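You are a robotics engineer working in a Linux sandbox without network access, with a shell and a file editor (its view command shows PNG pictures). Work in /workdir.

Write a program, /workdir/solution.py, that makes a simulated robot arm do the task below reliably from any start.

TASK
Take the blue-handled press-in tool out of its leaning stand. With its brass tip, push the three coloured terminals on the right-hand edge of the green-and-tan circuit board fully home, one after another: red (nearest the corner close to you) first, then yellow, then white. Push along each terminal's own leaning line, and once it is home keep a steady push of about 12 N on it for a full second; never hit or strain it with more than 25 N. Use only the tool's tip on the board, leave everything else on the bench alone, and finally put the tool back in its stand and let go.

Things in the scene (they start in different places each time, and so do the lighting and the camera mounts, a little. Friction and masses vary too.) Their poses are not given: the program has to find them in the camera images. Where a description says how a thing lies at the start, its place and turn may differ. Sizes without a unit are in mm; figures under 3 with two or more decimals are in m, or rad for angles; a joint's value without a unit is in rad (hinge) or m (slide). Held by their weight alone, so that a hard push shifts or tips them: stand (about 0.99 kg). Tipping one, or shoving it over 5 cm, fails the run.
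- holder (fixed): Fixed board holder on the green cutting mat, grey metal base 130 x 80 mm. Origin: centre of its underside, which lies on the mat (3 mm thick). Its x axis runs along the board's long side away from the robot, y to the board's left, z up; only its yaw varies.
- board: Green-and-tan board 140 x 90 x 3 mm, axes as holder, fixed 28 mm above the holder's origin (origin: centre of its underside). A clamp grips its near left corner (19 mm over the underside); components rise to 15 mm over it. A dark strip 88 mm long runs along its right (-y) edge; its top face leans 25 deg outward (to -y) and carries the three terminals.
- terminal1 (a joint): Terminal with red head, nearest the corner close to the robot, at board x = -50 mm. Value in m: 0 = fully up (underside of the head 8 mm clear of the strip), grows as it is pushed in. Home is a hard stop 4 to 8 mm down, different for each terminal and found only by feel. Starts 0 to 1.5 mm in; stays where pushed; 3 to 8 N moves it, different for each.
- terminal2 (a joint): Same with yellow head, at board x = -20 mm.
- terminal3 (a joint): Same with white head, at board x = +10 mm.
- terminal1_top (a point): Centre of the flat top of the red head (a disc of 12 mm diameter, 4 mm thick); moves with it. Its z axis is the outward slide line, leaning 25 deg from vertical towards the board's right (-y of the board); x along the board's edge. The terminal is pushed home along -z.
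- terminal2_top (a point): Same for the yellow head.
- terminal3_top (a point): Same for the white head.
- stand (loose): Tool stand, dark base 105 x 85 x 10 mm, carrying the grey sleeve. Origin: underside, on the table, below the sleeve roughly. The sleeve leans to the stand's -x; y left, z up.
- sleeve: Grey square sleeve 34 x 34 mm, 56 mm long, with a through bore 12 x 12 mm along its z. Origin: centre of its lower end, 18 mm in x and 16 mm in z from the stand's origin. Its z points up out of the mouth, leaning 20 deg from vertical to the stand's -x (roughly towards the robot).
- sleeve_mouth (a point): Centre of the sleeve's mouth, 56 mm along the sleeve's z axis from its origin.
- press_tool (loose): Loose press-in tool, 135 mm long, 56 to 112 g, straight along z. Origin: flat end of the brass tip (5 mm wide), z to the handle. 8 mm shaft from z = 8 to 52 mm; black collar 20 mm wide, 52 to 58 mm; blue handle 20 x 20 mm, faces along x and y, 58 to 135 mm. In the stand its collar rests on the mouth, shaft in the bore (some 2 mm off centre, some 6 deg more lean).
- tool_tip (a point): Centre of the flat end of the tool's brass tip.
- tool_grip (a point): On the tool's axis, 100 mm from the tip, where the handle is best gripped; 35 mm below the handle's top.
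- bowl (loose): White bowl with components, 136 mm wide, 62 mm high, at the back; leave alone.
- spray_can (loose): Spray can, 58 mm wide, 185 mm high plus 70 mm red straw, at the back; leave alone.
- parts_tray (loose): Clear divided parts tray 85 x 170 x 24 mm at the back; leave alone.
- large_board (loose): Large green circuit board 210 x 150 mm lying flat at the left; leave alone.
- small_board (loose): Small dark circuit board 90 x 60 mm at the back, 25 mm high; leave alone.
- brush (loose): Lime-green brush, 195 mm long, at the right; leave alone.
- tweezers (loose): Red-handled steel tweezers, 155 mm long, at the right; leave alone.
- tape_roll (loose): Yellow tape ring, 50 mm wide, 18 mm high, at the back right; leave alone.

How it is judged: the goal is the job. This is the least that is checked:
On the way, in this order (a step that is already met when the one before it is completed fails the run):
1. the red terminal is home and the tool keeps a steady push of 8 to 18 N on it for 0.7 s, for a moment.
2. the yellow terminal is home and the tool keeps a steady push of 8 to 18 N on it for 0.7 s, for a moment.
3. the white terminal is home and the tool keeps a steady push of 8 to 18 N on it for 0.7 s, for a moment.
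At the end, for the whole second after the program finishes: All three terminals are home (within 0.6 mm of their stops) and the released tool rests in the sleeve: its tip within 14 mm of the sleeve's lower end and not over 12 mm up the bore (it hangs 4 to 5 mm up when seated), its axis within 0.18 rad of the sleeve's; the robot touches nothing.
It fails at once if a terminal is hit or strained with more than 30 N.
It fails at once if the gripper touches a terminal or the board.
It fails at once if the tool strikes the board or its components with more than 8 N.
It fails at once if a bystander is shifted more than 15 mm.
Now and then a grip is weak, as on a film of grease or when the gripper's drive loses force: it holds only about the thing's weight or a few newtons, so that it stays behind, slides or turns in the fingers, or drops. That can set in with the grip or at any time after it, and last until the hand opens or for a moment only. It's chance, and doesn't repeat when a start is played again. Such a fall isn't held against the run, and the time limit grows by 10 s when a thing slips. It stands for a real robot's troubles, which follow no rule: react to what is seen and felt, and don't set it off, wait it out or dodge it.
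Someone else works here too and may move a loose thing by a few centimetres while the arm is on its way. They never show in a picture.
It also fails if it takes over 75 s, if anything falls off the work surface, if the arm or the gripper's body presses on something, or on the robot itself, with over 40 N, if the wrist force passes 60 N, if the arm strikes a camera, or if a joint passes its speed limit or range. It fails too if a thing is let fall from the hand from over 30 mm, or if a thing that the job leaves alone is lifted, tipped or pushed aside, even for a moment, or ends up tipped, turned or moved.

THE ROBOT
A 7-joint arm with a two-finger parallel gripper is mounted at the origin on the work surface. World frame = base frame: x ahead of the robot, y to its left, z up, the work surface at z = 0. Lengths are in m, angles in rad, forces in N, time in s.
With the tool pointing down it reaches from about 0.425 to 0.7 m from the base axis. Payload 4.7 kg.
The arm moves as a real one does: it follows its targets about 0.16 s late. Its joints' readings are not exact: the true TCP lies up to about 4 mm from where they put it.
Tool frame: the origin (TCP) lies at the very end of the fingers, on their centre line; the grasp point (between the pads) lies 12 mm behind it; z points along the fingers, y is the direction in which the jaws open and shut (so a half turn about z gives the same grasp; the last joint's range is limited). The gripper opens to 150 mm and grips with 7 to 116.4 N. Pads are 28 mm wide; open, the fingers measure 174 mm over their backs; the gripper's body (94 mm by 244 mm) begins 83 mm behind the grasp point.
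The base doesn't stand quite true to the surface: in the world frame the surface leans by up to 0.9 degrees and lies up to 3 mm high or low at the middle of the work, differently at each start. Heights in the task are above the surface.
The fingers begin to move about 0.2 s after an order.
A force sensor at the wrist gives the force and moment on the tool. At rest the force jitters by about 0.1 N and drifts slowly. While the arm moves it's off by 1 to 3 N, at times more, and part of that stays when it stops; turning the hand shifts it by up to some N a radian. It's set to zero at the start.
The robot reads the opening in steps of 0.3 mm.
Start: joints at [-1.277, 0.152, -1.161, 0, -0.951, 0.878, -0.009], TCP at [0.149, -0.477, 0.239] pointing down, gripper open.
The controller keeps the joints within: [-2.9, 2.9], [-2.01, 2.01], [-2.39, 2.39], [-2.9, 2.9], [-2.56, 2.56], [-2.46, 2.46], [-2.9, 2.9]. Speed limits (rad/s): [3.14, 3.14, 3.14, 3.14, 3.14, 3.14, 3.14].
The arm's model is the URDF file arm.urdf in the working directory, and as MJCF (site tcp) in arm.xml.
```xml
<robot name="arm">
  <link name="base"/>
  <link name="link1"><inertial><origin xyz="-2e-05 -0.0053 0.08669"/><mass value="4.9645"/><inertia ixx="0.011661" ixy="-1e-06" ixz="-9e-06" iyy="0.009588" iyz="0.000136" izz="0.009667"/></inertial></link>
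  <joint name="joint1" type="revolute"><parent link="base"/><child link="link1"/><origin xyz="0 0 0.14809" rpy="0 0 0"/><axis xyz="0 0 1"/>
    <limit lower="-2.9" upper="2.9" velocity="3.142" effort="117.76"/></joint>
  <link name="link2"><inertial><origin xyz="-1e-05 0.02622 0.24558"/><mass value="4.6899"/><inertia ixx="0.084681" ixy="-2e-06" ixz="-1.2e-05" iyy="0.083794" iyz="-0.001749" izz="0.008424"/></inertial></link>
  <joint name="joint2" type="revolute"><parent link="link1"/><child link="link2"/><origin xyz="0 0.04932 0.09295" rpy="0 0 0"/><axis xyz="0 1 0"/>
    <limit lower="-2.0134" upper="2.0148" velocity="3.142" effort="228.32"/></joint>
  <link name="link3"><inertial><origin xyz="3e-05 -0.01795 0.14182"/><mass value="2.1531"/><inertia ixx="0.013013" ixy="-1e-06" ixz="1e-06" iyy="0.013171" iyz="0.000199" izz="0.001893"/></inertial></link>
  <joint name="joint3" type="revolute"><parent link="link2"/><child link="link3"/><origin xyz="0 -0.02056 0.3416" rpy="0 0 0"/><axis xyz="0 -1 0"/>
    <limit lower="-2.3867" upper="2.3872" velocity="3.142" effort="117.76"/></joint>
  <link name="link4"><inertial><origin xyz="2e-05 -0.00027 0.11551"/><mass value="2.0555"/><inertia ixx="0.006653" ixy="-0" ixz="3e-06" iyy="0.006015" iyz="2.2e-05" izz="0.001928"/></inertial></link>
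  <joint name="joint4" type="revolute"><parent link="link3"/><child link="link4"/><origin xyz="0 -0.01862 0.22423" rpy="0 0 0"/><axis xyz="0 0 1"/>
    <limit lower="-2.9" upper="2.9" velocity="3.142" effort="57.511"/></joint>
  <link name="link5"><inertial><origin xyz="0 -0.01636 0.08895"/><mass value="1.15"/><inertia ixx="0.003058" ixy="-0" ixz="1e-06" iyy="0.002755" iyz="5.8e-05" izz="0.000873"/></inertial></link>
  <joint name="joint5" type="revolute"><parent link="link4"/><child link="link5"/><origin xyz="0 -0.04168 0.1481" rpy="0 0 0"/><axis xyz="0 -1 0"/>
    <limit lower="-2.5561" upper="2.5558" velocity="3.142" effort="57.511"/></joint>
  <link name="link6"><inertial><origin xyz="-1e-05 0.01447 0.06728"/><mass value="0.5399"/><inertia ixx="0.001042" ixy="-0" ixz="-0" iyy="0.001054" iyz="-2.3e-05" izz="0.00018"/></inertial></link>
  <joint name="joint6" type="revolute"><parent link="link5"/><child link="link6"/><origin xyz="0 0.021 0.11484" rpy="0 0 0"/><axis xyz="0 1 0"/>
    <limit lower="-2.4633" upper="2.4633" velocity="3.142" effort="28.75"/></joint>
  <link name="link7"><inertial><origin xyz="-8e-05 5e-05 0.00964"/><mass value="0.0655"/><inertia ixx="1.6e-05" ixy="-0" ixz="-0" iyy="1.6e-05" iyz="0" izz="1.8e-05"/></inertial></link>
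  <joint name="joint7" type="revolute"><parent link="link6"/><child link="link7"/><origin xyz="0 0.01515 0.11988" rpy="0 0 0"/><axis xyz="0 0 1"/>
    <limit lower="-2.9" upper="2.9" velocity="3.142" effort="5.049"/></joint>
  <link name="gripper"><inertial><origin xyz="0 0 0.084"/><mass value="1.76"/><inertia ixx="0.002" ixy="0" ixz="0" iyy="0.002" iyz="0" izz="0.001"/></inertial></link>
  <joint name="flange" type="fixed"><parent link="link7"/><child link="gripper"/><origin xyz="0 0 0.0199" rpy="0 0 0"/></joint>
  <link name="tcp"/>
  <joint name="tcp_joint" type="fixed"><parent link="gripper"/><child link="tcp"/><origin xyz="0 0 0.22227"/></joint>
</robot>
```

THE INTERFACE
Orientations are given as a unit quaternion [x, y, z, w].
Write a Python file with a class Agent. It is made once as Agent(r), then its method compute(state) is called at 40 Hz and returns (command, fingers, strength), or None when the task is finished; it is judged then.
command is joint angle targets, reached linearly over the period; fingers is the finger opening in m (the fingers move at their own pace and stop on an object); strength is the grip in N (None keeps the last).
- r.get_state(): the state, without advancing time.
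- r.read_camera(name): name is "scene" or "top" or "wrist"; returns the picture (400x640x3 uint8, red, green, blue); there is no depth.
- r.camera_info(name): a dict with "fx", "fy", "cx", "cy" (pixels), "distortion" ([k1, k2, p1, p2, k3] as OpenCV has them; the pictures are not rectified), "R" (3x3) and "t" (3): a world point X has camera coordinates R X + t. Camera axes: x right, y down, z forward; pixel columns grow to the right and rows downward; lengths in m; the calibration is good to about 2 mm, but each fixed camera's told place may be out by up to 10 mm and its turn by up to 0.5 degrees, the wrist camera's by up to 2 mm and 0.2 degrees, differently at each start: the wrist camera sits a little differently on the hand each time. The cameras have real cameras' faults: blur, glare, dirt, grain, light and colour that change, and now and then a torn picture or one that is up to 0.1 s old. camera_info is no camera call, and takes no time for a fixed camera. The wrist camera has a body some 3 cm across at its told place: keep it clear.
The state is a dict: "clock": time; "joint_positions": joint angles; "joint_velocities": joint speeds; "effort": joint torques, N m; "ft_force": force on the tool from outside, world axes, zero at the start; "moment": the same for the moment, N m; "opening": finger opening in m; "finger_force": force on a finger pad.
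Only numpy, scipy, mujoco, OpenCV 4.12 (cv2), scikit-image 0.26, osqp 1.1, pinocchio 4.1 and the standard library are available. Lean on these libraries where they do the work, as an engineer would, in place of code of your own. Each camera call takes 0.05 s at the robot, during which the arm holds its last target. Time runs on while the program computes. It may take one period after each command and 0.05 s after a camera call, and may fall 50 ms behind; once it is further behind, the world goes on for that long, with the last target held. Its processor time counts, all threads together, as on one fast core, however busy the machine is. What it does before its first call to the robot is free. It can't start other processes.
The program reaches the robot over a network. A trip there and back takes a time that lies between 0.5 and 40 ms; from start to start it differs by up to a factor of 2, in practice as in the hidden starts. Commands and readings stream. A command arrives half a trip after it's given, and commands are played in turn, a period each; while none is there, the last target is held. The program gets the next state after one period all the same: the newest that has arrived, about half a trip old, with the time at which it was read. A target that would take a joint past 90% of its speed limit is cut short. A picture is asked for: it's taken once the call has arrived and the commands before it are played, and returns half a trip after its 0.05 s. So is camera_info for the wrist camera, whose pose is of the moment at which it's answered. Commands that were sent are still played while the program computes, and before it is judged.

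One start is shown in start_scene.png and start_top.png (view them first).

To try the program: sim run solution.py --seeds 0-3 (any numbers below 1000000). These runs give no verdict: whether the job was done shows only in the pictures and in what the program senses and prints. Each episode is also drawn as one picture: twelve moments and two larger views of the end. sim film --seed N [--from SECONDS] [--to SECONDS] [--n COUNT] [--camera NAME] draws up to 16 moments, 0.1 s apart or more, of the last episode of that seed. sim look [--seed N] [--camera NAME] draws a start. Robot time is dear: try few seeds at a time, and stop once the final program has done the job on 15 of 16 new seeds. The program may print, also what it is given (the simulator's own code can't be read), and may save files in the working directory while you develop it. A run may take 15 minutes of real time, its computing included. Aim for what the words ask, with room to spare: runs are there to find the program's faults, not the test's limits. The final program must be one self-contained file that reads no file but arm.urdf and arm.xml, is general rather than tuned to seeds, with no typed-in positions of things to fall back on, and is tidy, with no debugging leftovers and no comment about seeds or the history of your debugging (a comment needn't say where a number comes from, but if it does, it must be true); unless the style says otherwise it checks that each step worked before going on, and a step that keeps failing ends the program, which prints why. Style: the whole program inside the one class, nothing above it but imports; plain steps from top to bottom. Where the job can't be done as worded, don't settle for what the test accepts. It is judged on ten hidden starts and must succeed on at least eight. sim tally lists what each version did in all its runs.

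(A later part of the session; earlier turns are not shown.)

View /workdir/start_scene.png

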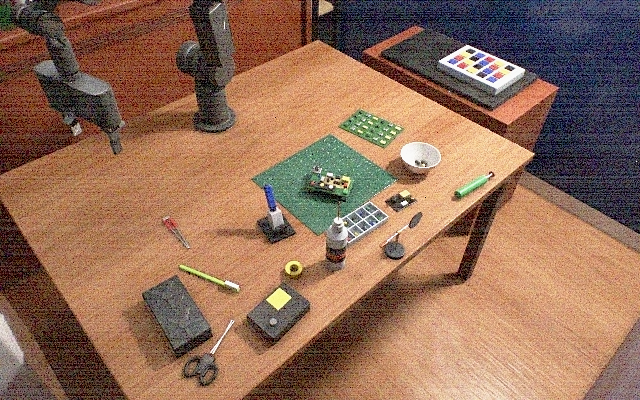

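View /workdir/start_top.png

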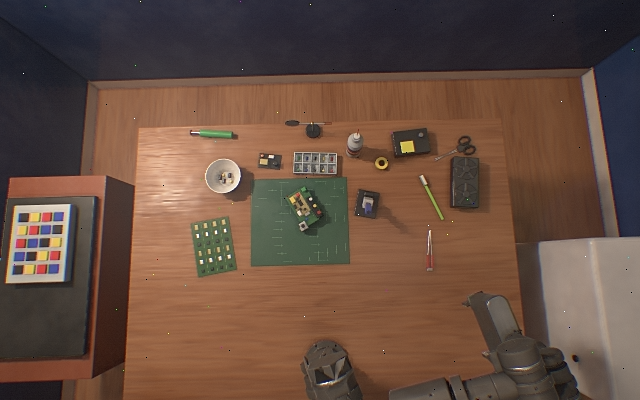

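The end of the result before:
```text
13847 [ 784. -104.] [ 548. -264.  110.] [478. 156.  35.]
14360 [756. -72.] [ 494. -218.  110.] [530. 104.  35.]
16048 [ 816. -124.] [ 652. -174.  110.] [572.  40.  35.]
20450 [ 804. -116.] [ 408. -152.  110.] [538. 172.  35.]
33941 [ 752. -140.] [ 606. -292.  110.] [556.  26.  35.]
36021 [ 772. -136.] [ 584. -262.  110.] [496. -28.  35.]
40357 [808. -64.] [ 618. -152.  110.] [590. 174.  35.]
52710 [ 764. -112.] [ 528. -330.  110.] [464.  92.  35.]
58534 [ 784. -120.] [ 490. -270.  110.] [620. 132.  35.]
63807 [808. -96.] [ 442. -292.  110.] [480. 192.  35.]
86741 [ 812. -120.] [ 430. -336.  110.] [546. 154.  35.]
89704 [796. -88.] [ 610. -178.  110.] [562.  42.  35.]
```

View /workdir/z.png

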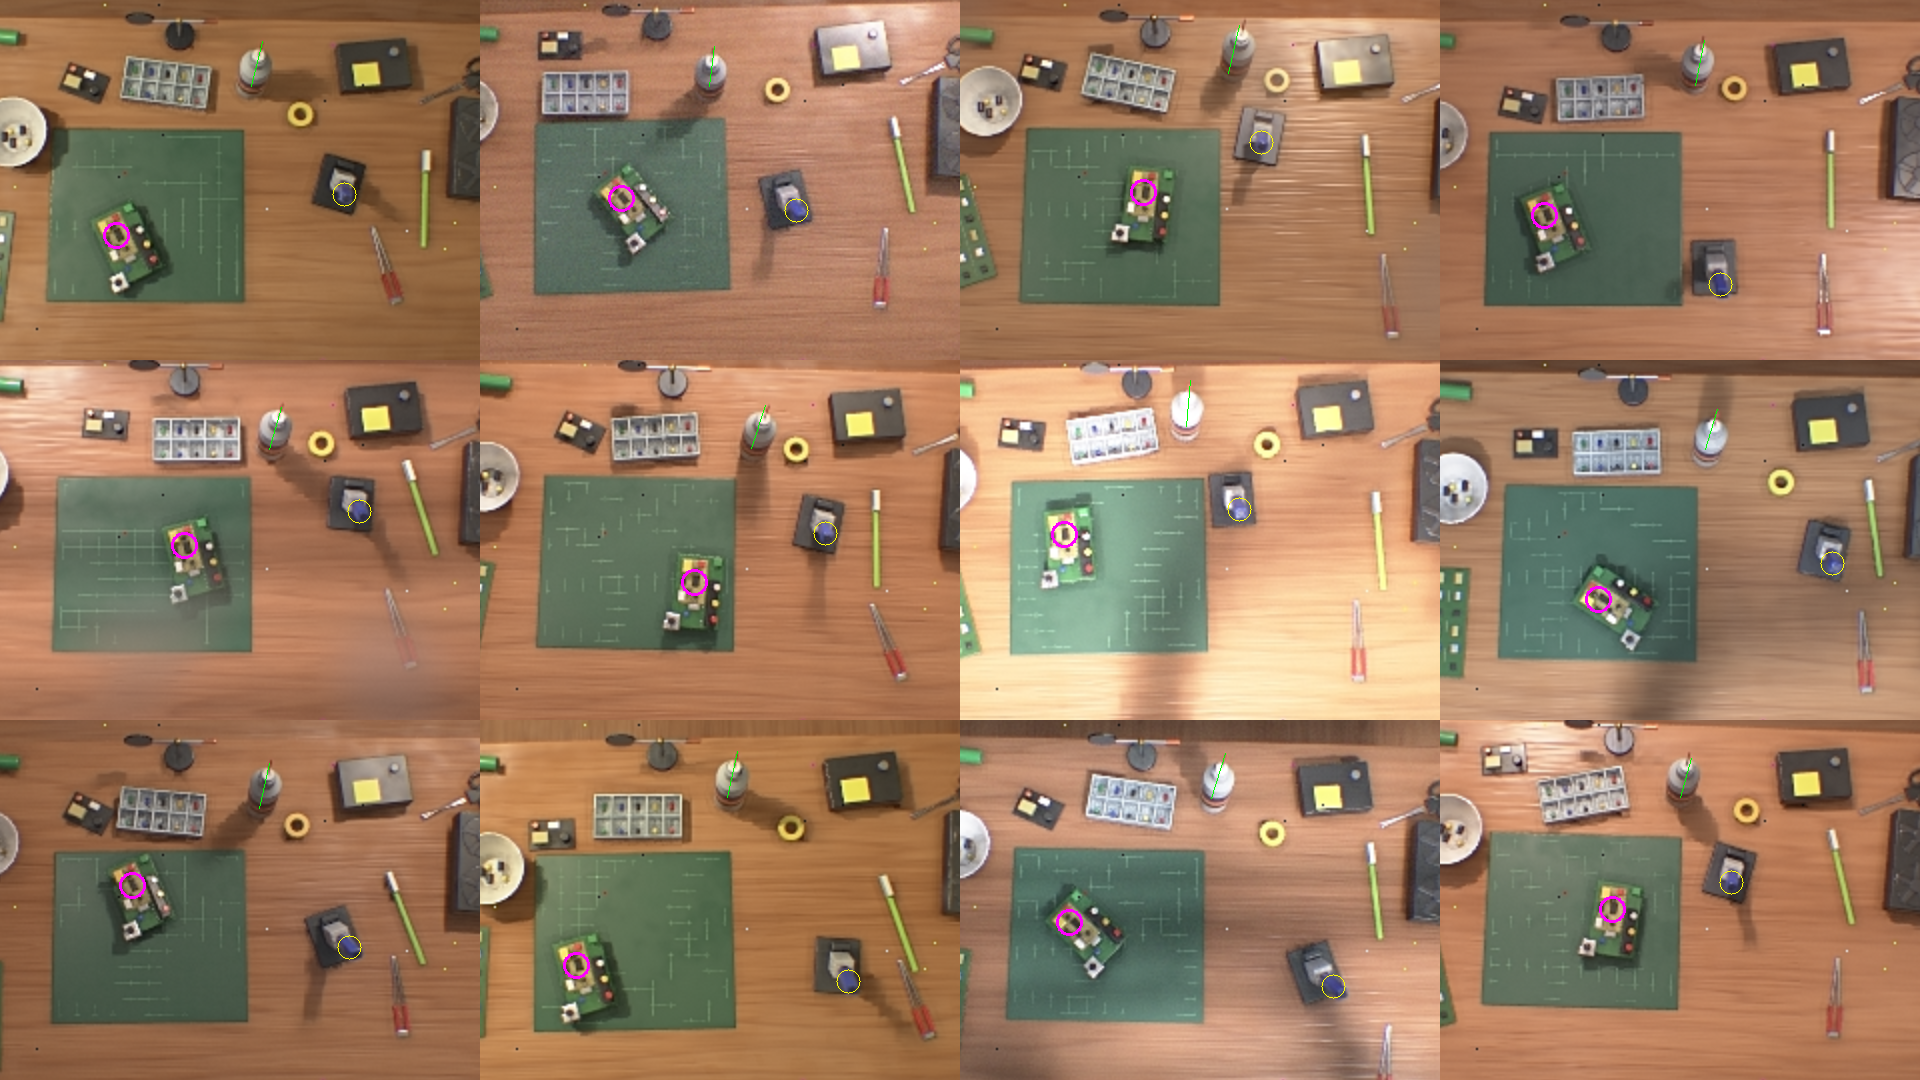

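```bash
cd /workdir; PYTHONPATH=dev python - <<'E'
from ed import *
between("        if self.terminals:\n            board","        grasps =","""        obstacles = [self.board_block,
                     (self.stand @ self.pose((0.01, 0, 0)), (0.057, 0.047, 0.014)),
                     (self.stand @ self.pose((0.015, 0, 0)), (0.04, 0.022, 0.08))]
""")
rep("in [board] + stand:","in obstacles:")
rep("""        self.can = None ""","""        self.board_block = None     # the space it takes up: a frame, half length, half width and top
        self.can = None """)
rep("""        self.can = self.spot_can""","""        self.board_block = (self.pose(self.board), (0.085, 0.075, 0.02))
        self.can = self.spot_can""")
rep("""                tops = [self.fit""","""                level = row @ self.pose(turn=(0, self.LEAN, 0))
                self.board_block = (level @ self.pose((0.042, -0.02, 0)), (0.052, 0.076, 0.008))
                tops = [self.fit""")
rep("""        return points[cv2.GaussianBlur(blue, (0, 0), 5).argmax()]""","""        score = cv2.GaussianBlur(blue, (0, 0), 5).ravel() * (norm(points[:, :2] - self.can, axis=1) > 0.06)
        self.dbg = score, points
        return points[score.argmax()]""")
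rep("within the arm's reach.","within the arm's reach, the can's label apart.")
rep("(0.5, 0, height), (0.22, 0.45)","(0.5, -0.05, height), (0.24, 0.48)")
save()
E
cat > dev/t12.py <<'E'
from off import *
o=[]
A.can=np.array([.785,-.1])
V=[A.view_of(*pickle.load(open(f,'rb'))['top'],'top') for f in sorted(glob.glob('dev/two_*.pkl'))]+[view(load(i)[1][0]) for i in IDS]
for v in V:
    h=A.spot_handle(v,.11); s,p=A.dbg; far=norm(p-h,axis=1)>.07; o.append('%.2f'%(s[far].max()/s.max()))
print(*o)
rng=np.random.default_rng(1); q0=A.q.copy(); import collections; C=collections.Counter(); worst=[]
def run(g,name):
    global st; st=name; q=A.q
    for k,_ in enumerate(g):
        v=np.abs(A.q-q).max()/.025; q=A.q; H=A.hand_at(q)
        X=A.place(H,A.bulk); r=norm(X[:,:2]-A.can,axis=1)
        d=np.minimum(np.hypot(np.maximum(r-.029,0),np.maximum(X[:,2]-.185,0)),np.hypot(r,np.maximum(X[:,2]-.255,0))).min()
        rec.append((d,v,name))
def sl(): return None; yield
A.steady_look=sl; A.state=R().get_state()
for n in range(150):
    while 1:
        x,y=rng.uniform(.4,.7),rng.uniform(-.4,-.14)
        if .44<np.hypot(x,y)<.72 and (n%2 or np.hypot(x,y)>.64): break
    yaw=rng.uniform(-.4,.4); bx,by,byaw=rng.uniform(.45,.65),rng.uniform(-.05,.24),rng.uniform(-.2,1.05); A.can=np.array([rng.uniform(.75,.82),rng.uniform(-.14,-.06)])
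    A.q=q0; A.stand=A.pose((x,y,0),(0,0,yaw)); rec=[]
    try:
        run(A.look_from_both_sides(A.place(A.stand@A.seated,(0,0,.1))),'view')
        A.slant=max(np.radians((45,40,36)),key=lambda s:A.room_at_sleeve(A.grasp(s))); A.held=A.grasp(A.slant); G=inv(A.held)
        run(A.move(A.above_handle()),'above'); run(A.move(A.stand@A.seated@G,.8),'grasp'); run(A.carry(A.stand@A.sleeve@A.up(.116),1.5),'out')
        row=A.leaning((bx,by,.05),np.arctan2(by,bx))@A.pose((-.04,.02,.015)); run(A.swing(A.up(.085)@row@A.pose((0,.07,0))@G),'b1')
        row=A.leaning((bx,by,.05),byaw)@A.pose((-.042,.025,.02)); run(A.carry(A.up(.085)@row@A.pose((-.01,-.06,0))),'b2')
        spin=max(A.spins(),key=lambda s:A.room([row@A.pose((0,-.03,0))@s@A.up(z)@G for z in(-.01,.03)]))
        run(A.carry(row@A.pose((0,.03,.02))@spin),'h1'); run(A.carry(row@A.pose((0,-.03,-.008))@spin),'p3'); run(A.carry(A.up(.06)@row@A.pose((0,-.03,.02))@spin),'up')
        run(A.swing(A.above_sleeve()),'ret'); s2=max(A.spins(),key=lambda s:A.room_at_sleeve(A.held@inv(s),.015))
        run(A.carry(A.stand@A.sleeve@s2@A.up(.072)),'low'); run(A.carry(A.stand@A.sleeve@s2),'in'); st='ok'
        C['slant%.0f'%np.degrees(A.slant)]+=1; C['spinB']+=spin[0,0]<.99; C['spinS']+=s2[0,0]<.99
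    except RuntimeError: pass
    C[st]+=1; d=min(rec) if rec else (1,); v=max([r[1] for r in rec]+[0])
    if st!='ok' or d[0]<.018 or v>2.3: print(st,np.array([x,y,yaw,bx,by,byaw,*A.can])*1e3,'clear %.0f %s v %.1f'%(d[0]*1e3,d[-1],v))
print(C)
E
OMP_NUM_THREADS=1 python dev/t12.py
```

```text
0.06 0.18 0.00 0.12 0.04 0.00 0.29 0.32 0.04 0.00 0.17 0.02 0.12 0.14 0.12 0.28 0.11 0.48 0.12 0.19 0.29 0.03 0.04 0.27 0.20 0.08 0.05 0.16 0.17 0.00 0.07
above [ 663.  -277.3 -180.8  451.4  137.3  699.9  808.5 -117.4] clear 110 view v 1.2
above [ 634.8 -334.7 -339.8  642.6  106.6  767.4  787.   -91.1] clear 110 view v 1.2
ok [ 602.4 -251.7 -273.2  640.4   -5.2  437.9  760.1  -82.6] clear 9 h1 v 1.7
ok [ 686.2 -192.9  137.3  619.   222.2 -171.7  758.3 -111.2] clear 18 grasp v 1.4
above [ 678.  -238.2 -306.6  472.6   85.1  -84.9  794.2  -90.7] clear 88 view v 1.2
ok [ 618.6 -366.  -138.8  638.9  230.1 1040.5  753.   -73.9] clear 0 ret v 1.7
ok [ 672.5 -203.7 -258.2  614.5   37.1  594.6  774.9 -122.9] clear 13 grasp v 1.8
above [ 656.8 -287.5 -397.   492.5  170.4   -2.   764.  -117.2] clear 72 view v 1.2
above [ 641.3 -325.8 -217.5  604.3  154.5  879.5  760.2  -71.1] clear 90 view v 1.2
above [ 683.8 -224.6 -350.   617.5  231.9  847.2  750.7 -102.2] clear 50 view v 1.2
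ok [ 676.6 -196.8 -304.8  493.2   62.3  901.2  773.4 -103. ] clear 0 grasp v 1.9
ok [ 695.7 -164.8   25.8  462.2  125.4  114.5  765.   -65.4] clear 7 grasp v 1.6
above [ 672.9 -239.7 -245.   519.5  117.5  616.   778.8  -80.5] clear 78 view v 1.2
ok [ 678.2 -212.7 -217.1  543.9   50.4  -53.   766.6 -135.4] clear 5 grasp v 1.6
ok [ 685.9 -171.6 -113.6  522.    90.9 1000.8  760.1  -96.1] clear 1 grasp v 1.8
ok [ 673.9 -199.5 -305.2  562.3  126.1  899.2  786.1  -91. ] clear 12 grasp v 1.9
ok [ 672.8 -179.2 -174.4  641.9    7.9  302.4  758.   -94.8] clear 5 grasp v 1.9
Counter({'ok': 143, 'slant45': 82, 'slant36': 37, 'slant40': 24, 'spinS': np.int64(13), 'above': 7, 'spinB': np.int64(4)})
```

```bash
cd /workdir; PYTHONPATH=dev python - <<'E'
from ed import *
rep("(45, 40, 36)","(45, 40, 35, 30)")
between("    def grasp(","    def above_handle",'''    def grasp(self, slant, height=None):
        """The tool's pose in a hand that holds it `height` from its tip, with the tip swung towards the camera."""
        height = height or max(0.1, 0.058 / np.sin(slant))      # with little slant a higher grip keeps the tip in view
        return self.pose((0, 0, -0.012), (0, np.pi - slant, 0)) @ self.up(-height)

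''')
between("        for share in self.ramp(0.7","    def move",'''        span = np.abs(end - start).max()
        for share in self.ramp(0.7 + 0.7 * span):
            self.q = start + share * (end - start)
            self.q[1] -= 0.025 * span * np.sin(np.pi * share)
            yield

''')
rep("A long move above the bench, straight in the joints.","A long move in joint space, arched by the shoulder to pass over what stands on the bench.")
rep("(-0.01, -0.06, 0)","(-0.01, -0.04, 0)"); rep("self.pose((0, 0.07, 0))","self.pose((0, 0.085, 0))")
save()
E
sed -i 's/(45,40,36)/(45,40,35,30)/; s/(-.01,-.06,0)/(-.01,-.04,0)/; s/(0,.07,0)/(0,.085,0)/' dev/t12.py; OMP_NUM_THREADS=1 python dev/t12.py | tail -n +2
python - <<'E'
s=open('dev/hook.py').read()
s=s.replace("        if out is None:\n","""        if out is None:
            self.reach=lambda h:1; print('can gap %.0f mm'%(1e3*self.room([self.hand_at(l[0]['joint_positions']) for l in self.LOG[::4]],1)),'slant',self.slant and round(np.degrees(self.slant)))
""").replace("print('   insert',ok,","print('   insert %.1f'%(ok*1e3),")
open('dev/hook.py','w').write(s)
E
(cat solution.py dev/hook.py dev/f_drop.py; echo "WHEN='press1'") > dev/p5.py; sim run dev/p5.py --seeds 17-19;  cat solution.py dev/hook.py dev/f_weak.py > dev/p6.py; sim run dev/p6.py --seeds 20
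```

```text
ok [ 602.4 -251.7 -273.2  640.4   -5.2  437.9  760.1  -82.6] clear 9 h1 v 1.7
ok [ 618.6 -366.  -138.8  638.9  230.1 1040.5  753.   -73.9] clear 2 ret v 1.7
ok [ 683.8 -224.6 -350.   617.5  231.9  847.2  750.7 -102.2] clear 16 grasp v 1.8
ok [ 678.2 -212.7 -217.1  543.9   50.4  -53.   766.6 -135.4] clear 17 in v 1.6
Counter({'ok': 150, 'slant45': 82, 'slant40': 24, 'slant35': 23, 'slant30': 21, 'spinS': np.int64(10), 'spinB': np.int64(4)})
seed 17: ran (30.96 s, 0.98 s of it while the program computed)
  peaks (forces smoothed over 0.04 s; joint_speed as a share of its limit): {'wrist_N': 14.69, 'joint_speed': 0.56}
  printed:
     19.8 s  red terminal home after 6.2 mm, held at 11.6 N
       press 5.4s touch -2.6 x -1.0..0.5 y -0.4..1.3 Fmax 12.1 end [-1.  -0.3 -8.8  3.1  2.  11.8]
     22.0 s  the tip did not meet the head where it was seen
     23.3 s  the tool has fallen
     29.4 s  giving up: the fallen tool lies where the hand cannot take it safely
    can gap 55 mm slant 45
    saved 18805
seed 18: ran (29.31 s, 2.07 s of it while the program computed)
  peaks (forces smoothed over 0.04 s; joint_speed as a share of its limit): {'wrist_N': 7.76, 'joint_speed': 0.4}
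  printed:
       insert -4.4 side max 0.9 axial in top 25mm 2.8 end [-0.6 -0.5 60.4  0.3  0.3  2.8]
     13.3 s  the tip missed the bore
       insert -4.4 side max 0.7 axial in top 25mm 3.7 end [-1.7 -1.1 60.4  0.7  0.   3.7]
     15.7 s  the tip missed the bore
       insert -4.5 side max 1.2 axial in top 25mm 3.5 end [-2.  -0.9 60.5  1.2 -0.1  3.5]
     18.1 s  the tip missed the bore
       insert -4.4 side max 1.1 axial in top 25mm 3.5 end [-0.9 -1.1 60.4  0.3 -0.1  3.5]
     20.4 s  the tip missed the bore
       insert -4.5 side max 0.9 axial in top 25mm 2.8 end [-1.4 -0.6 60.5  0.8 -0.1  2.8]
     22.8 s  the tip missed the bore
       insert -4.5 side max 1.3 axial in top 25mm 2.9 end [-1.6 -1.  60.5  1.3 -0.1  2.9]
     25.2 s  the tip missed the bore
       insert -4.5 side max 1.5 axial in top 25mm 3.4 end [-1.9 -1.1 60.5  0.8 -0.3  3.4]
     27.6 s  the tip missed the bore
     28.0 s  giving up: cannot get the tool into the sleeve
    can gap 75 mm slant 45
    saved 40357
seed 19: ran (76.14 s, 2.39 s of it while the program computed)
  peaks (forces smoothed over 0.04 s; joint_speed as a share of its limit): {'wrist_N': 14.14, 'joint_speed': 0.57}
  printed:
     18.6 s  red terminal home after 5.7 mm, held at 11.7 N
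       press 4.6s touch -1.1 x -0.1..2.6 y -0.2..0.4 Fmax 12.2 end [ 2.3 -0.2 -6.8  0.8  1.9 12. ]
     20.7 s  the tip did not meet the head where it was seen
     21.9 s  the tool has fallen
     34.0 s  the tool has slipped in the fingers
     36.5 s  the tool has slipped in the fingers
       insert 54.2 side max 1.9 axial in top 25mm 0.7 end [-0.3  0.1  1.8  1.9  0.1  6. ]
     58.1 s  yellow terminal home after 4.2 mm, held at 11.8 N
       press 5.0s touch -0.3 x -0.5..0.1 y 0.4..0.5 Fmax 12.1 end [-0.5  0.4 -4.5  3.   0.  12.1]
     64.1 s  white terminal home after 6.5 mm, held at 11.3 N
       press 4.6s touch -0.2 x -1.9..0.7 y 0.2..0.4 Fmax 11.7 end [-1.7  0.2 -6.7  0.6 -0.  11.4]
       insert 52.2 side max 0.9 axial in top 25mm 0.7 end [-0.4  0.1  3.8  0.9 -0.1  5.7]
     74.5 s  done: three terminals home, tool seated in its stand
    can gap 98 mm slant 45
    saved 20450
seed 17 drawn, picture: /workdir/pics/film_43_17.png
seed 18 drawn, picture: /workdir/pics/film_43_18.png
seed 19 drawn, picture: /workdir/pics/film_43_19.png
3 run
seed 20: ran (63.8 s, 2.23 s of it while the program computed)
  peaks (forces smoothed over 0.04 s; joint_speed as a share of its limit): {'wrist_N': 14.58, 'joint_speed': 0.48}
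  printed:
     21.0 s  red terminal home after 5.9 mm, held at 11.6 N
       press 4.9s touch -1.9 x -1.5..0.1 y 0.1..1.4 Fmax 12.0 end [-1.5  0.1 -7.8  2.6  2.5 11.7]
     27.6 s  yellow terminal home after 5.4 mm, held at 11.2 N
       press 5.1s touch 0.1 x -2.3..0.1 y -1.0..1.4 Fmax 12.2 end [-1.6 -1.  -5.3  0.7  2.  12.1]
       insert 51.7 side max 1.2 axial in top 25mm 0.7 end [-0.3  0.2  4.3  0.6  0.3  5.4]
     51.8 s  white terminal home after 7.5 mm, held at 11.8 N
       press 5.0s touch 0.6 x -1.5..0.2 y -0.1..1.3 Fmax 12.2 end [-1.4 -0.1 -6.9  2.2  2.2 11.9]
       insert 52.2 side max 1.2 axial in top 25mm 0.9 end [-0.2  0.   3.8  1.2  0.2  5.5]
     62.1 s  done: three terminals home, tool seated in its stand
    can gap 129 mm slant 45
    saved 86741
seed 20 drawn, picture: /workdir/pics/film_44_20.png
1 run
```

```bash
cd /workdir; head -14 dev/run_40357.txt; python dev/tr.py 40357 6 6.3-13.4; grep -E "tip|fallen" dev/run_20450.txt; tail -2 dev/run_18805.txt; python dev/pick.py 40357:5,6,7 20450:13,14,15,16,17 18805:-1
```

View /workdir/z.png

```text
3.6 find_stand q0.97 d[ 0.2 -0.5 -0.1] at [ 646.2 -152.5   -0.1]
5.4 <genexpr> q0.78 d[ 0.  -0.3  0. ] at [ 646.3 -152.8   -0.1]
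5.4 <genexpr> q0.78 d[ 0.  -0.3  0. ] at [ 646.3 -152.8   -0.1]
6.7 <genexpr> q0.71 d[-0.6  0.1  0. ] at [ 645.7 -152.8   -0.2]
6.7 <genexpr> q0.43 d[0.9 0.4 0. ] at [ 656.3 -152.3   -0.1]
9.5 tip 0.62 [317. 112.] exp [316.5 112.8]
10.7 tip 0.59 [317.  113.5] exp [317.  112.1]
10.7 <genexpr> q0.77 d[-0.9 -0.  -0. ] at [ 644.8 -152.8   -0.2]
10.7 <genexpr> q0.77 d[-0.9 -0.  -0. ] at [ 644.8 -152.8   -0.2]
11.9 tip 0.61 [317.  113.5] exp [317.  113.5]
11.9 <genexpr> q0.81 d[ 0.2 -0.2 -0. ] at [ 645.  -153.    -0.2]
11.9 <genexpr> q0.81 d[ 0.2 -0.2 -0. ] at [ 645.  -153.    -0.2]
14.2 tip 0.61 [317.  113.5] exp [317.  113.5]
14.2 <genexpr> q0.81 d[-0.2  0.  -0. ] at [ 644.9 -153.    -0.2]
6.3-13.4
6.31 cmd [0. 0. 0.] at [ 5.12 -2.26 15.9 ] F [0.31 0.44 0.18] 100.0 0.0 take_from_stand
6.46 cmd [-0.55 -0.01 -1.78] at [ 0.3  -1.65  2.81] F [ 0.84 -0.3   0.01] 100.0 0.0 take_from_stand
6.61 cmd [-0.55 -0.01 -1.78] at [-0.34 -1.4  -0.69] F [ 1.15 -0.07  0.42] 100.0 0.0 take_from_stand
7.03 cmd [-0.55 -0.01 -1.78] at [-0.56 -1.11 -1.56] F [ 0.92 -0.23  0.76] 100.0 0.0 take_from_stand
7.17 cmd [-0.55 -0.01 -1.78] at [-0.44 -0.37 -1.74] F [1.27 0.   0.81] 98.5 0.0 take_from_stand
7.33 cmd [-0.55 -0.01 -1.78] at [-0.6  -0.05 -1.69] F [ 0.74 -0.51  0.71] 70.8 0.0 take_from_stand
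7.47 cmd [-0.55 -0.01 -1.78] at [-0.68  0.02 -1.68] F [ 1.17 -0.07  0.8 ] 38.0 0.0 take_from_stand
7.62 cmd [-0.55 -0.01 -1.78] at [-0.73  0.03 -1.69] F [ 0.82 -0.15  0.68] 19.5 100.0 take_from_stand
7.78 cmd [-0.54 -0.01 -1.66] at [-0.72  0.04 -1.69] F [ 0.78 -0.23  0.64] 19.5 100.0 take_from_stand
7.92 cmd [-0.34 -0.    1.03] at [-0.72  0.03 -1.69] F [ 0.79 -0.22  0.66] 19.5 100.0 take_from_stand
8.07 cmd [0.29 0.01 9.19] at [-1.01  0.19 -1.41] F [ 2.73 -0.47 -0.71] 19.5 100.0 take_from_stand
8.22 cmd [ 1.37  0.02 23.25] at [-2.62  1.7   5.69] F [ 2.45 -0.98 -1.27] 19.5 100.0 take_from_stand
8.38 cmd [ 2.78  0.04 41.75] at [-2.01  1.72 20.69] F [ 0.64 -0.33 -0.68] 19.5 100.0 take_from_stand
8.53 cmd [ 4.34  0.07 62.07] at [-0.31  1.7  38.73] F [ 0.58 -0.37 -0.66] 19.5 100.0 take_from_stand
8.68 cmd [ 5.79  0.09 81.13] at [ 1.56  1.63 58.5 ] F [ 0.75 -0.23  0.42] 19.5 100.0 take_from_stand
8.82 cmd [ 6.93  0.11 96.16] at [ 3.32  1.56 77.55] F [ 1.74  0.03 -0.2 ] 19.5 100.0 take_from_stand
8.97 cmd [  7.63   0.12 105.4 ] at [ 4.67  1.52 93.12] F [ 1.64 -0.38  0.15] 19.5 100.0 take_from_stand
9.12 cmd [  7.89   0.13 108.9 ] at [  5.89   1.29 103.24] F [ 1.04 -0.2   0.62] 19.5 100.0 take_from_stand
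9.28 cmd [  7.92   0.13 109.18] at [  7.05   0.73 107.81] F [1.18 0.06 0.41] 19.5 100.0 take_from_stand
9.43 cmd [  7.92   0.13 109.18] at [  7.43   0.5  108.82] F [ 0.62 -0.27  0.17] 19.5 100.0 take_from_stand
9.73 cmd [  9.48   0.04 109.  ] at [  7.73   0.38 109.13] F [0.71 0.07 0.27] 19.5 100.0 return_tool
9.88 cmd [ 16.77  -0.29 108.07] at [  8.5    0.02 108.49] F [0.03 0.31 1.07] 19.5 100.0 return_tool
10.03 cmd [ 27.1   -0.43 105.53] at [ 16.9   -1.12 106.52] F [ 1.32 -0.4  -0.11] 19.5 100.0 return_tool
10.18 cmd [ 34.92  -0.19 101.86] at [ 26.98   0.07 105.2 ] F [ 0.82 -0.52  0.33] 19.5 100.0 return_tool
10.33 cmd [ 38.06  -0.   100.08] at [ 34.98   0.22 102.33] F [0.49 0.08 0.03] 19.5 100.0 return_tool
10.48 cmd [38.23  0.01 99.99] at [ 38.01   0.46 100.36] F [ 0.83 -0.12 -0.11] 19.5 100.0 return_tool
10.63 cmd [38.18  0.01 99.95] at [38.29  0.12 99.89] F [ 0.74  0.26 -0.08] 19.5 100.0 return_tool
11.12 cmd [30.61  0.08 92.48] at [38.23 -0.07 99.97] F [ 0.73  0.07 -0.04] 19.5 100.0 return_tool
11.28 cmd [12.3   0.26 74.67] at [31.08  0.48 95.9 ] F [1.65 0.01 2.47] 19.5 100.0 return_tool
11.43 cmd [ 2.22  0.36 65.04] at [13.35 -0.56 78.36] F [ 0.49 -0.26  0.11] 19.5 100.0 return_tool
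11.57 cmd [ 1.95  0.36 64.79] at [ 1.63  0.16 66.71] F [ 0.72 -0.09 -1.13] 19.5 100.0 return_tool
11.72 cmd [ 1.95  0.36 64.79] at [ 2.02  0.   65.95] F [ 1.03 -0.17  0.15] 19.5 100.0 return_tool
12.22 cmd [ 1.95  0.36 64.79] at [ 2.02  0.44 64.82] F [ 0.8  -0.24 -0.05] 19.5 100.0 in
12.37 cmd [ 1.97  0.15 63.41] at [ 2.02  0.41 64.8 ] F [ 0.48 -0.35  0.02] 19.5 100.0 in
12.52 cmd [ 1.75  0.15 61.32] at [ 1.94  0.27 63.72] F [ 0.56 -0.22  0.13] 19.5 100.0 in
12.67 cmd [ 1.53  0.15 59.23] at [ 1.16  0.4  62.09] F [ 0.62  0.05 -0.23] 19.5 100.0 in
12.82 cmd [ 1.31  0.15 57.14] at [ 0.44  0.47 60.53] F [ 0.8  -0.41  0.14] 19.5 100.0 in
12.97 cmd [ 1.09  0.15 55.06] at [ 0.45  0.24 58.29] F [ 0.98 -0.35  0.47] 19.5 100.0 in
13.12 cmd [ 0.87  0.15 52.97] at [ 0.6  -0.09 55.85] F [ 0.76 -0.26  0.32] 19.5 100.0 in
13.27 cmd [ 0.65  0.15 50.88] at [ 0.58 -0.34 53.61] F [ 0.93 -0.2   0.24] 19.5 100.0 in
9.2 tip 0.63 [316.  112.7] exp [316.5 113.3]
11.3 tip 0.60 [316.  112.7] exp [316.  112.7]
12.7 tip 0.56 [316.  112.8] exp [316.  112.7]
14.0 tip 0.54 [316.  112.9] exp [316.  112.8]
19.9 tip 0.55 [316.1 112.7] exp [316.1 112.9]
27.6 fit_fallen_tool q0.92 d[-3.3  0.   0.6] at [559.3  74.8  15.4]
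27.6 fit_fallen_tool q0.65 d[-0.2 -1.7  0.1] at [ 551.7 -120.3    8.4]
34.0 tip 0.28 None exp [316.6 101.3]
36.5 tip 0.57 [313.7 105.7] exp [317.2 153.2]
37.7 tip 0.69 [313.3 105.1] exp [313.8 105.7]
50.4 tip 0.64 [317.  112.8] exp [316.5 113.2]
53.1 tip 0.52 [317.  112.8] exp [317.  112.8]
59.5 tip 0.51 [317.  112.8] exp [317.  112.8]
67.3 tip 0.60 [317.  112.8] exp [317.  112.8]
68.6 tip 0.59 [317. 113.] exp [317.  112.8]
29.4 fit_fallen_tool q0.56 d[-8.4 -0.4  1.2] at [ 704.4 -226.3    6.4]
29.4 fit_fallen_tool q0.92 d[20.1 -1.2  1.9] at [568.1 -87.1  14. ]
```

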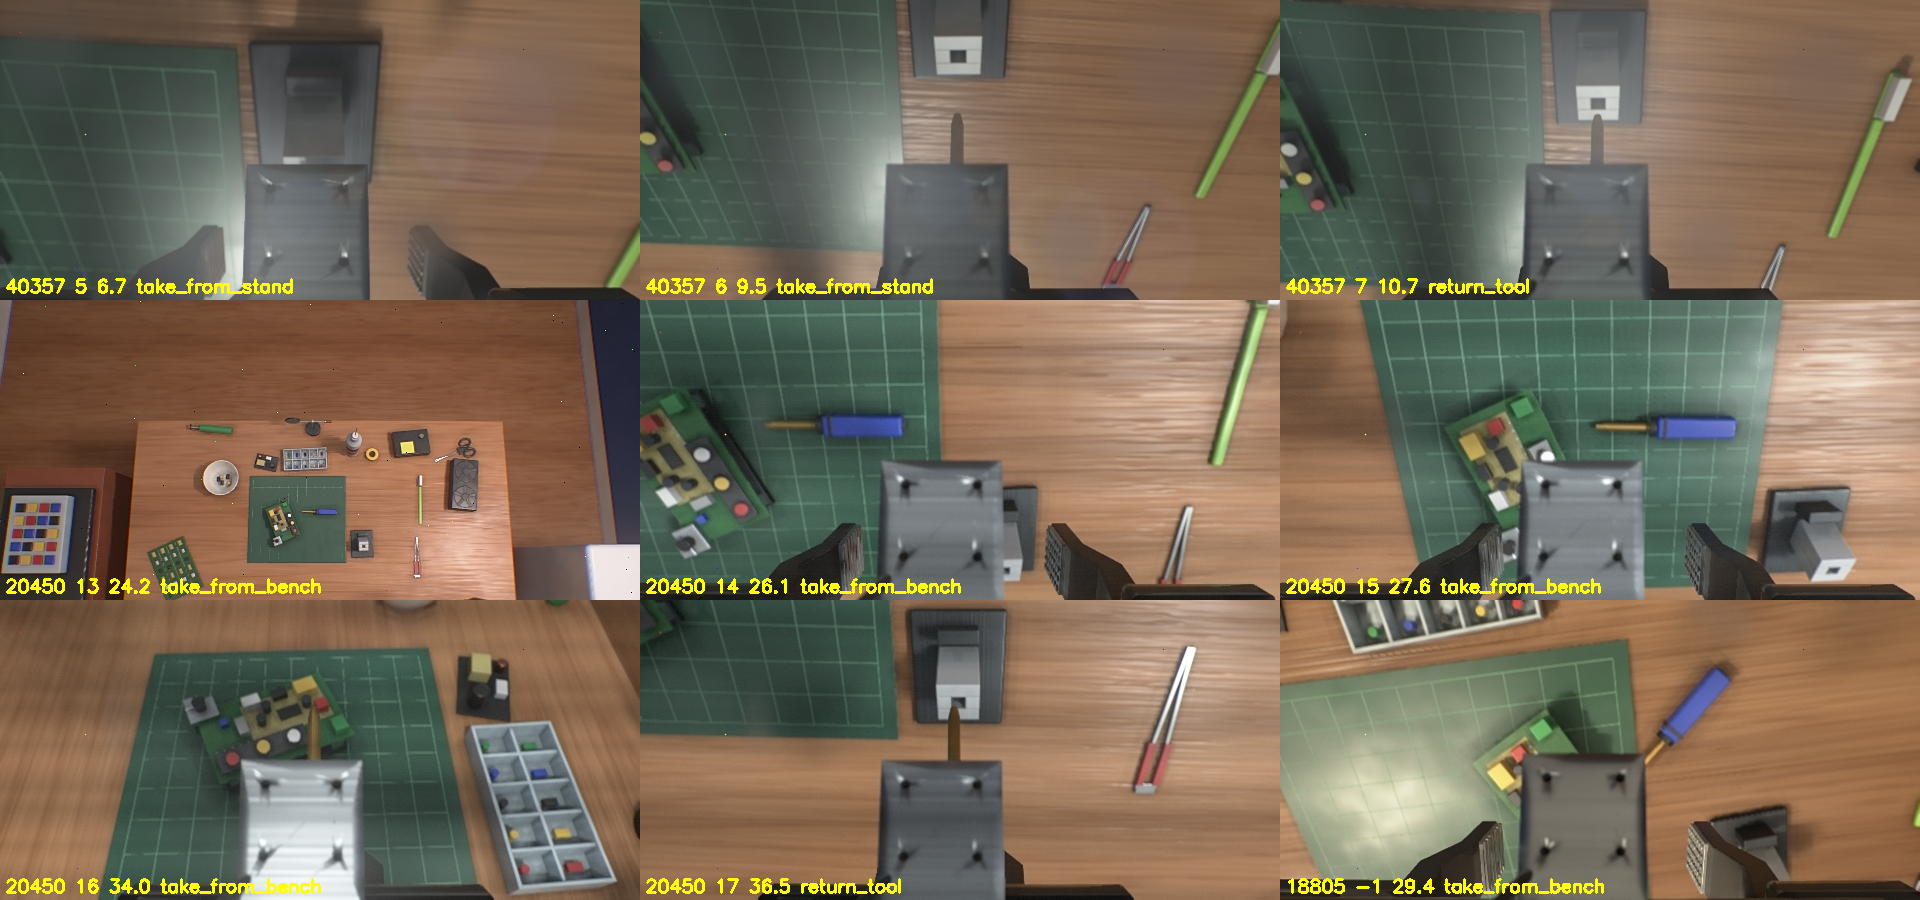

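```bash
cd /workdir; cat > dev/t13.py <<'E'
from off import *
for i in IDS:
    log,pics=load(i)
    S=sorted([l[0] for l in log]+[p['st'] for p in pics],key=lambda s:s['clock'])
    ev=[(round(s['clock'],2),round(s['finger_force'],1)) for k,s in enumerate(S) if 0.015<s['opening']<.022 and 7.5<s['finger_force']<70 and k>8 and S[k-8]['opening']<.022]
    o=[]
    for t in('press0','press1','press2'):
        L=[l[0] for l in log if l[2]==t]
        if len(L)<100: continue
        held=[p['held'] for p in pics if p['st']['clock']<L[0]['clock']+.3][-1]
        F=np.array([s['ft_force'] for s in L]); M=np.array([s['moment'] for s in L]); F-=F[1:7].mean(0); M-=M[1:7].mean(0)
        k=np.argmax(norm(F,axis=1)>6); H=A.hand_at(L[k]['joint_positions']); T=H@held
        for sl in (slice(k-10,k+1),slice(-20,-1)):
            f=F[sl].mean(0); m=M[sl].mean(0); r=np.cross(f,m)/(f@f)
            res=[]
            for z in (0,):
                p=A.place(H,(0,0,z))+r; p=A.place(inv(T),p); d=f@T[:3,:3]; res.append(((p-d*p[2]/d[2])[:2]*1e3).round())
            o+=res
    print(i,ev[:3],len(ev),*o)
log,pics=load('18805'); V=[view(p) for p in pics[-2:]]; tool=A.fit_fallen_tool(V); A.q=log[-1][1]
for tw in (0,.3,-.3):
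  for s,h in ((50,.11),(65,.1),(75,.1)):
    hand=tool@A.pose((0,0,h),(tw,0,0))@A.up(-h)@inv(A.grasp(np.radians(s),h)); print(tw,s,A.reach(hand),A.reach(A.up(.13)@hand),A.joints_for(hand,40))
E
python dev/t13.py
```

```text
08813 [] 0 [-131.    2.] [-134.   21.] [-121.    8.] [-133.   19.] [-134.   25.] [-137.   20.]
18805 [] 0 [-165.   20.] [-138.   32.]
20450 [] 0 [-212.    4.] [-158.   22.] [-181.   10.] [-127.    2.] [-181.   -3.] [-164.   -1.]
21056 [] 0 [-138.    1.] [-146.   20.] [-182.   18.] [-149.   18.] [-173.    8.] [-140.   18.]
25136 [] 0 [-161.   13.] [-132.   26.] [-181.   31.] [-136.   24.] [-169.    6.] [-134.   23.]
27648 [] 0 [-136.    8.] [-138.   -6.] [-192.    6.] [-139.   -6.] [-185.   -1.] [-145.  -10.]
35369 [] 0 [-148.   14.] [-131.   25.] [-189.   31.] [-133.   26.] [-147.   17.] [-134.   24.]
39790 [] 0 [-138.   19.] [-143.   22.] [-178.   31.] [-141.   24.] [-152.   16.] [-141.   20.]
40357 [(9.45, 56.2), (9.5, 10.0)] 2
60118 [] 0 [-180.   10.] [-152.   18.] [-159.   23.] [-150.   14.] [-150.    4.] [-155.   20.]
64817 [(8.4, 56.2), (8.43, 23.7), (8.45, 10.8)] 4
66960 [(7.08, 42.1), (7.11, 22.2), (7.13, 17.8)] 301 [-133.   13.] [-145.   -3.] [-189.    6.] [-162.   -6.] [-185.    4.] [-152.   -2.]
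69899 [] 0 [-224.   16.] [-198.    3.] [-168.    5.] [-203.    1.] [-187.    8.] [-200.    2.]
70607 [] 0
70937 [(7.47, 33.4), (7.49, 23.4), (7.52, 20.7)] 354
77927 [] 0 [-174.    5.] [-142.   21.] [-180.   19.] [-134.   22.] [-176.   20.] [-145.   18.]
86741 [] 0 [-137.    7.] [-140.   32.] [-172.   28.] [-162.   32.] [-125.   19.] [-140.   33.]
91113 [] 0 [-136.   -2.] [-128.    2.] [-146.   -2.] [-135.    2.] [-128.   18.] [-133.    3.]
96677 [(6.64, 31.6), (6.67, 20.4), (6.69, 17.5)] 16 [-182.   -1.] [-146.   16.] [-171.   12.] [-153.   23.] [-164.   13.] [-161.   21.]
0 50 None None [-0.4  1.4 -0.2  0.3 -0.   2.2 -2.7]
0 65 [-0.4  1.2 -0.4  0.2 -0.4  1.6 -2.7] None [-0.4  1.2 -0.4  0.2 -0.4  1.6 -2.7]
0 75 [-0.3  1.  -0.7  0.1 -0.4  1.3 -2.7] [-0.3  0.9 -0.5  0.1 -0.4  1.6 -2.6] [-0.3  1.  -0.7  0.1 -0.4  1.3 -2.7]
0.3 50 None None [-0.3  1.7  0.2  0.2 -0.   2.4 -2.9]
0.3 65 None None [-0.3  1.3 -0.2  0.1 -0.3  1.8 -2.9]
0.3 75 None None [-0.3  1.  -0.7  0.1 -0.4  1.4 -2.9]
-0.3 50 None None [-0.5  1.4 -0.1  0.5 -0.2  1.9 -2.4]
-0.3 65 [-0.4  1.1 -0.6  0.3 -0.4  1.5 -2.4] [-0.4  1.  -0.4  0.3 -0.4  1.7 -2.3] [-0.4  1.1 -0.6  0.3 -0.4  1.5 -2.4]
-0.3 75 [-0.4  0.9 -0.8  0.2 -0.4  1.2 -2.4] [-0.4  0.8 -0.6  0.2 -0.5  1.5 -2.4] [-0.4  0.9 -0.8  0.2 -0.4  1.2 -2.4]
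```

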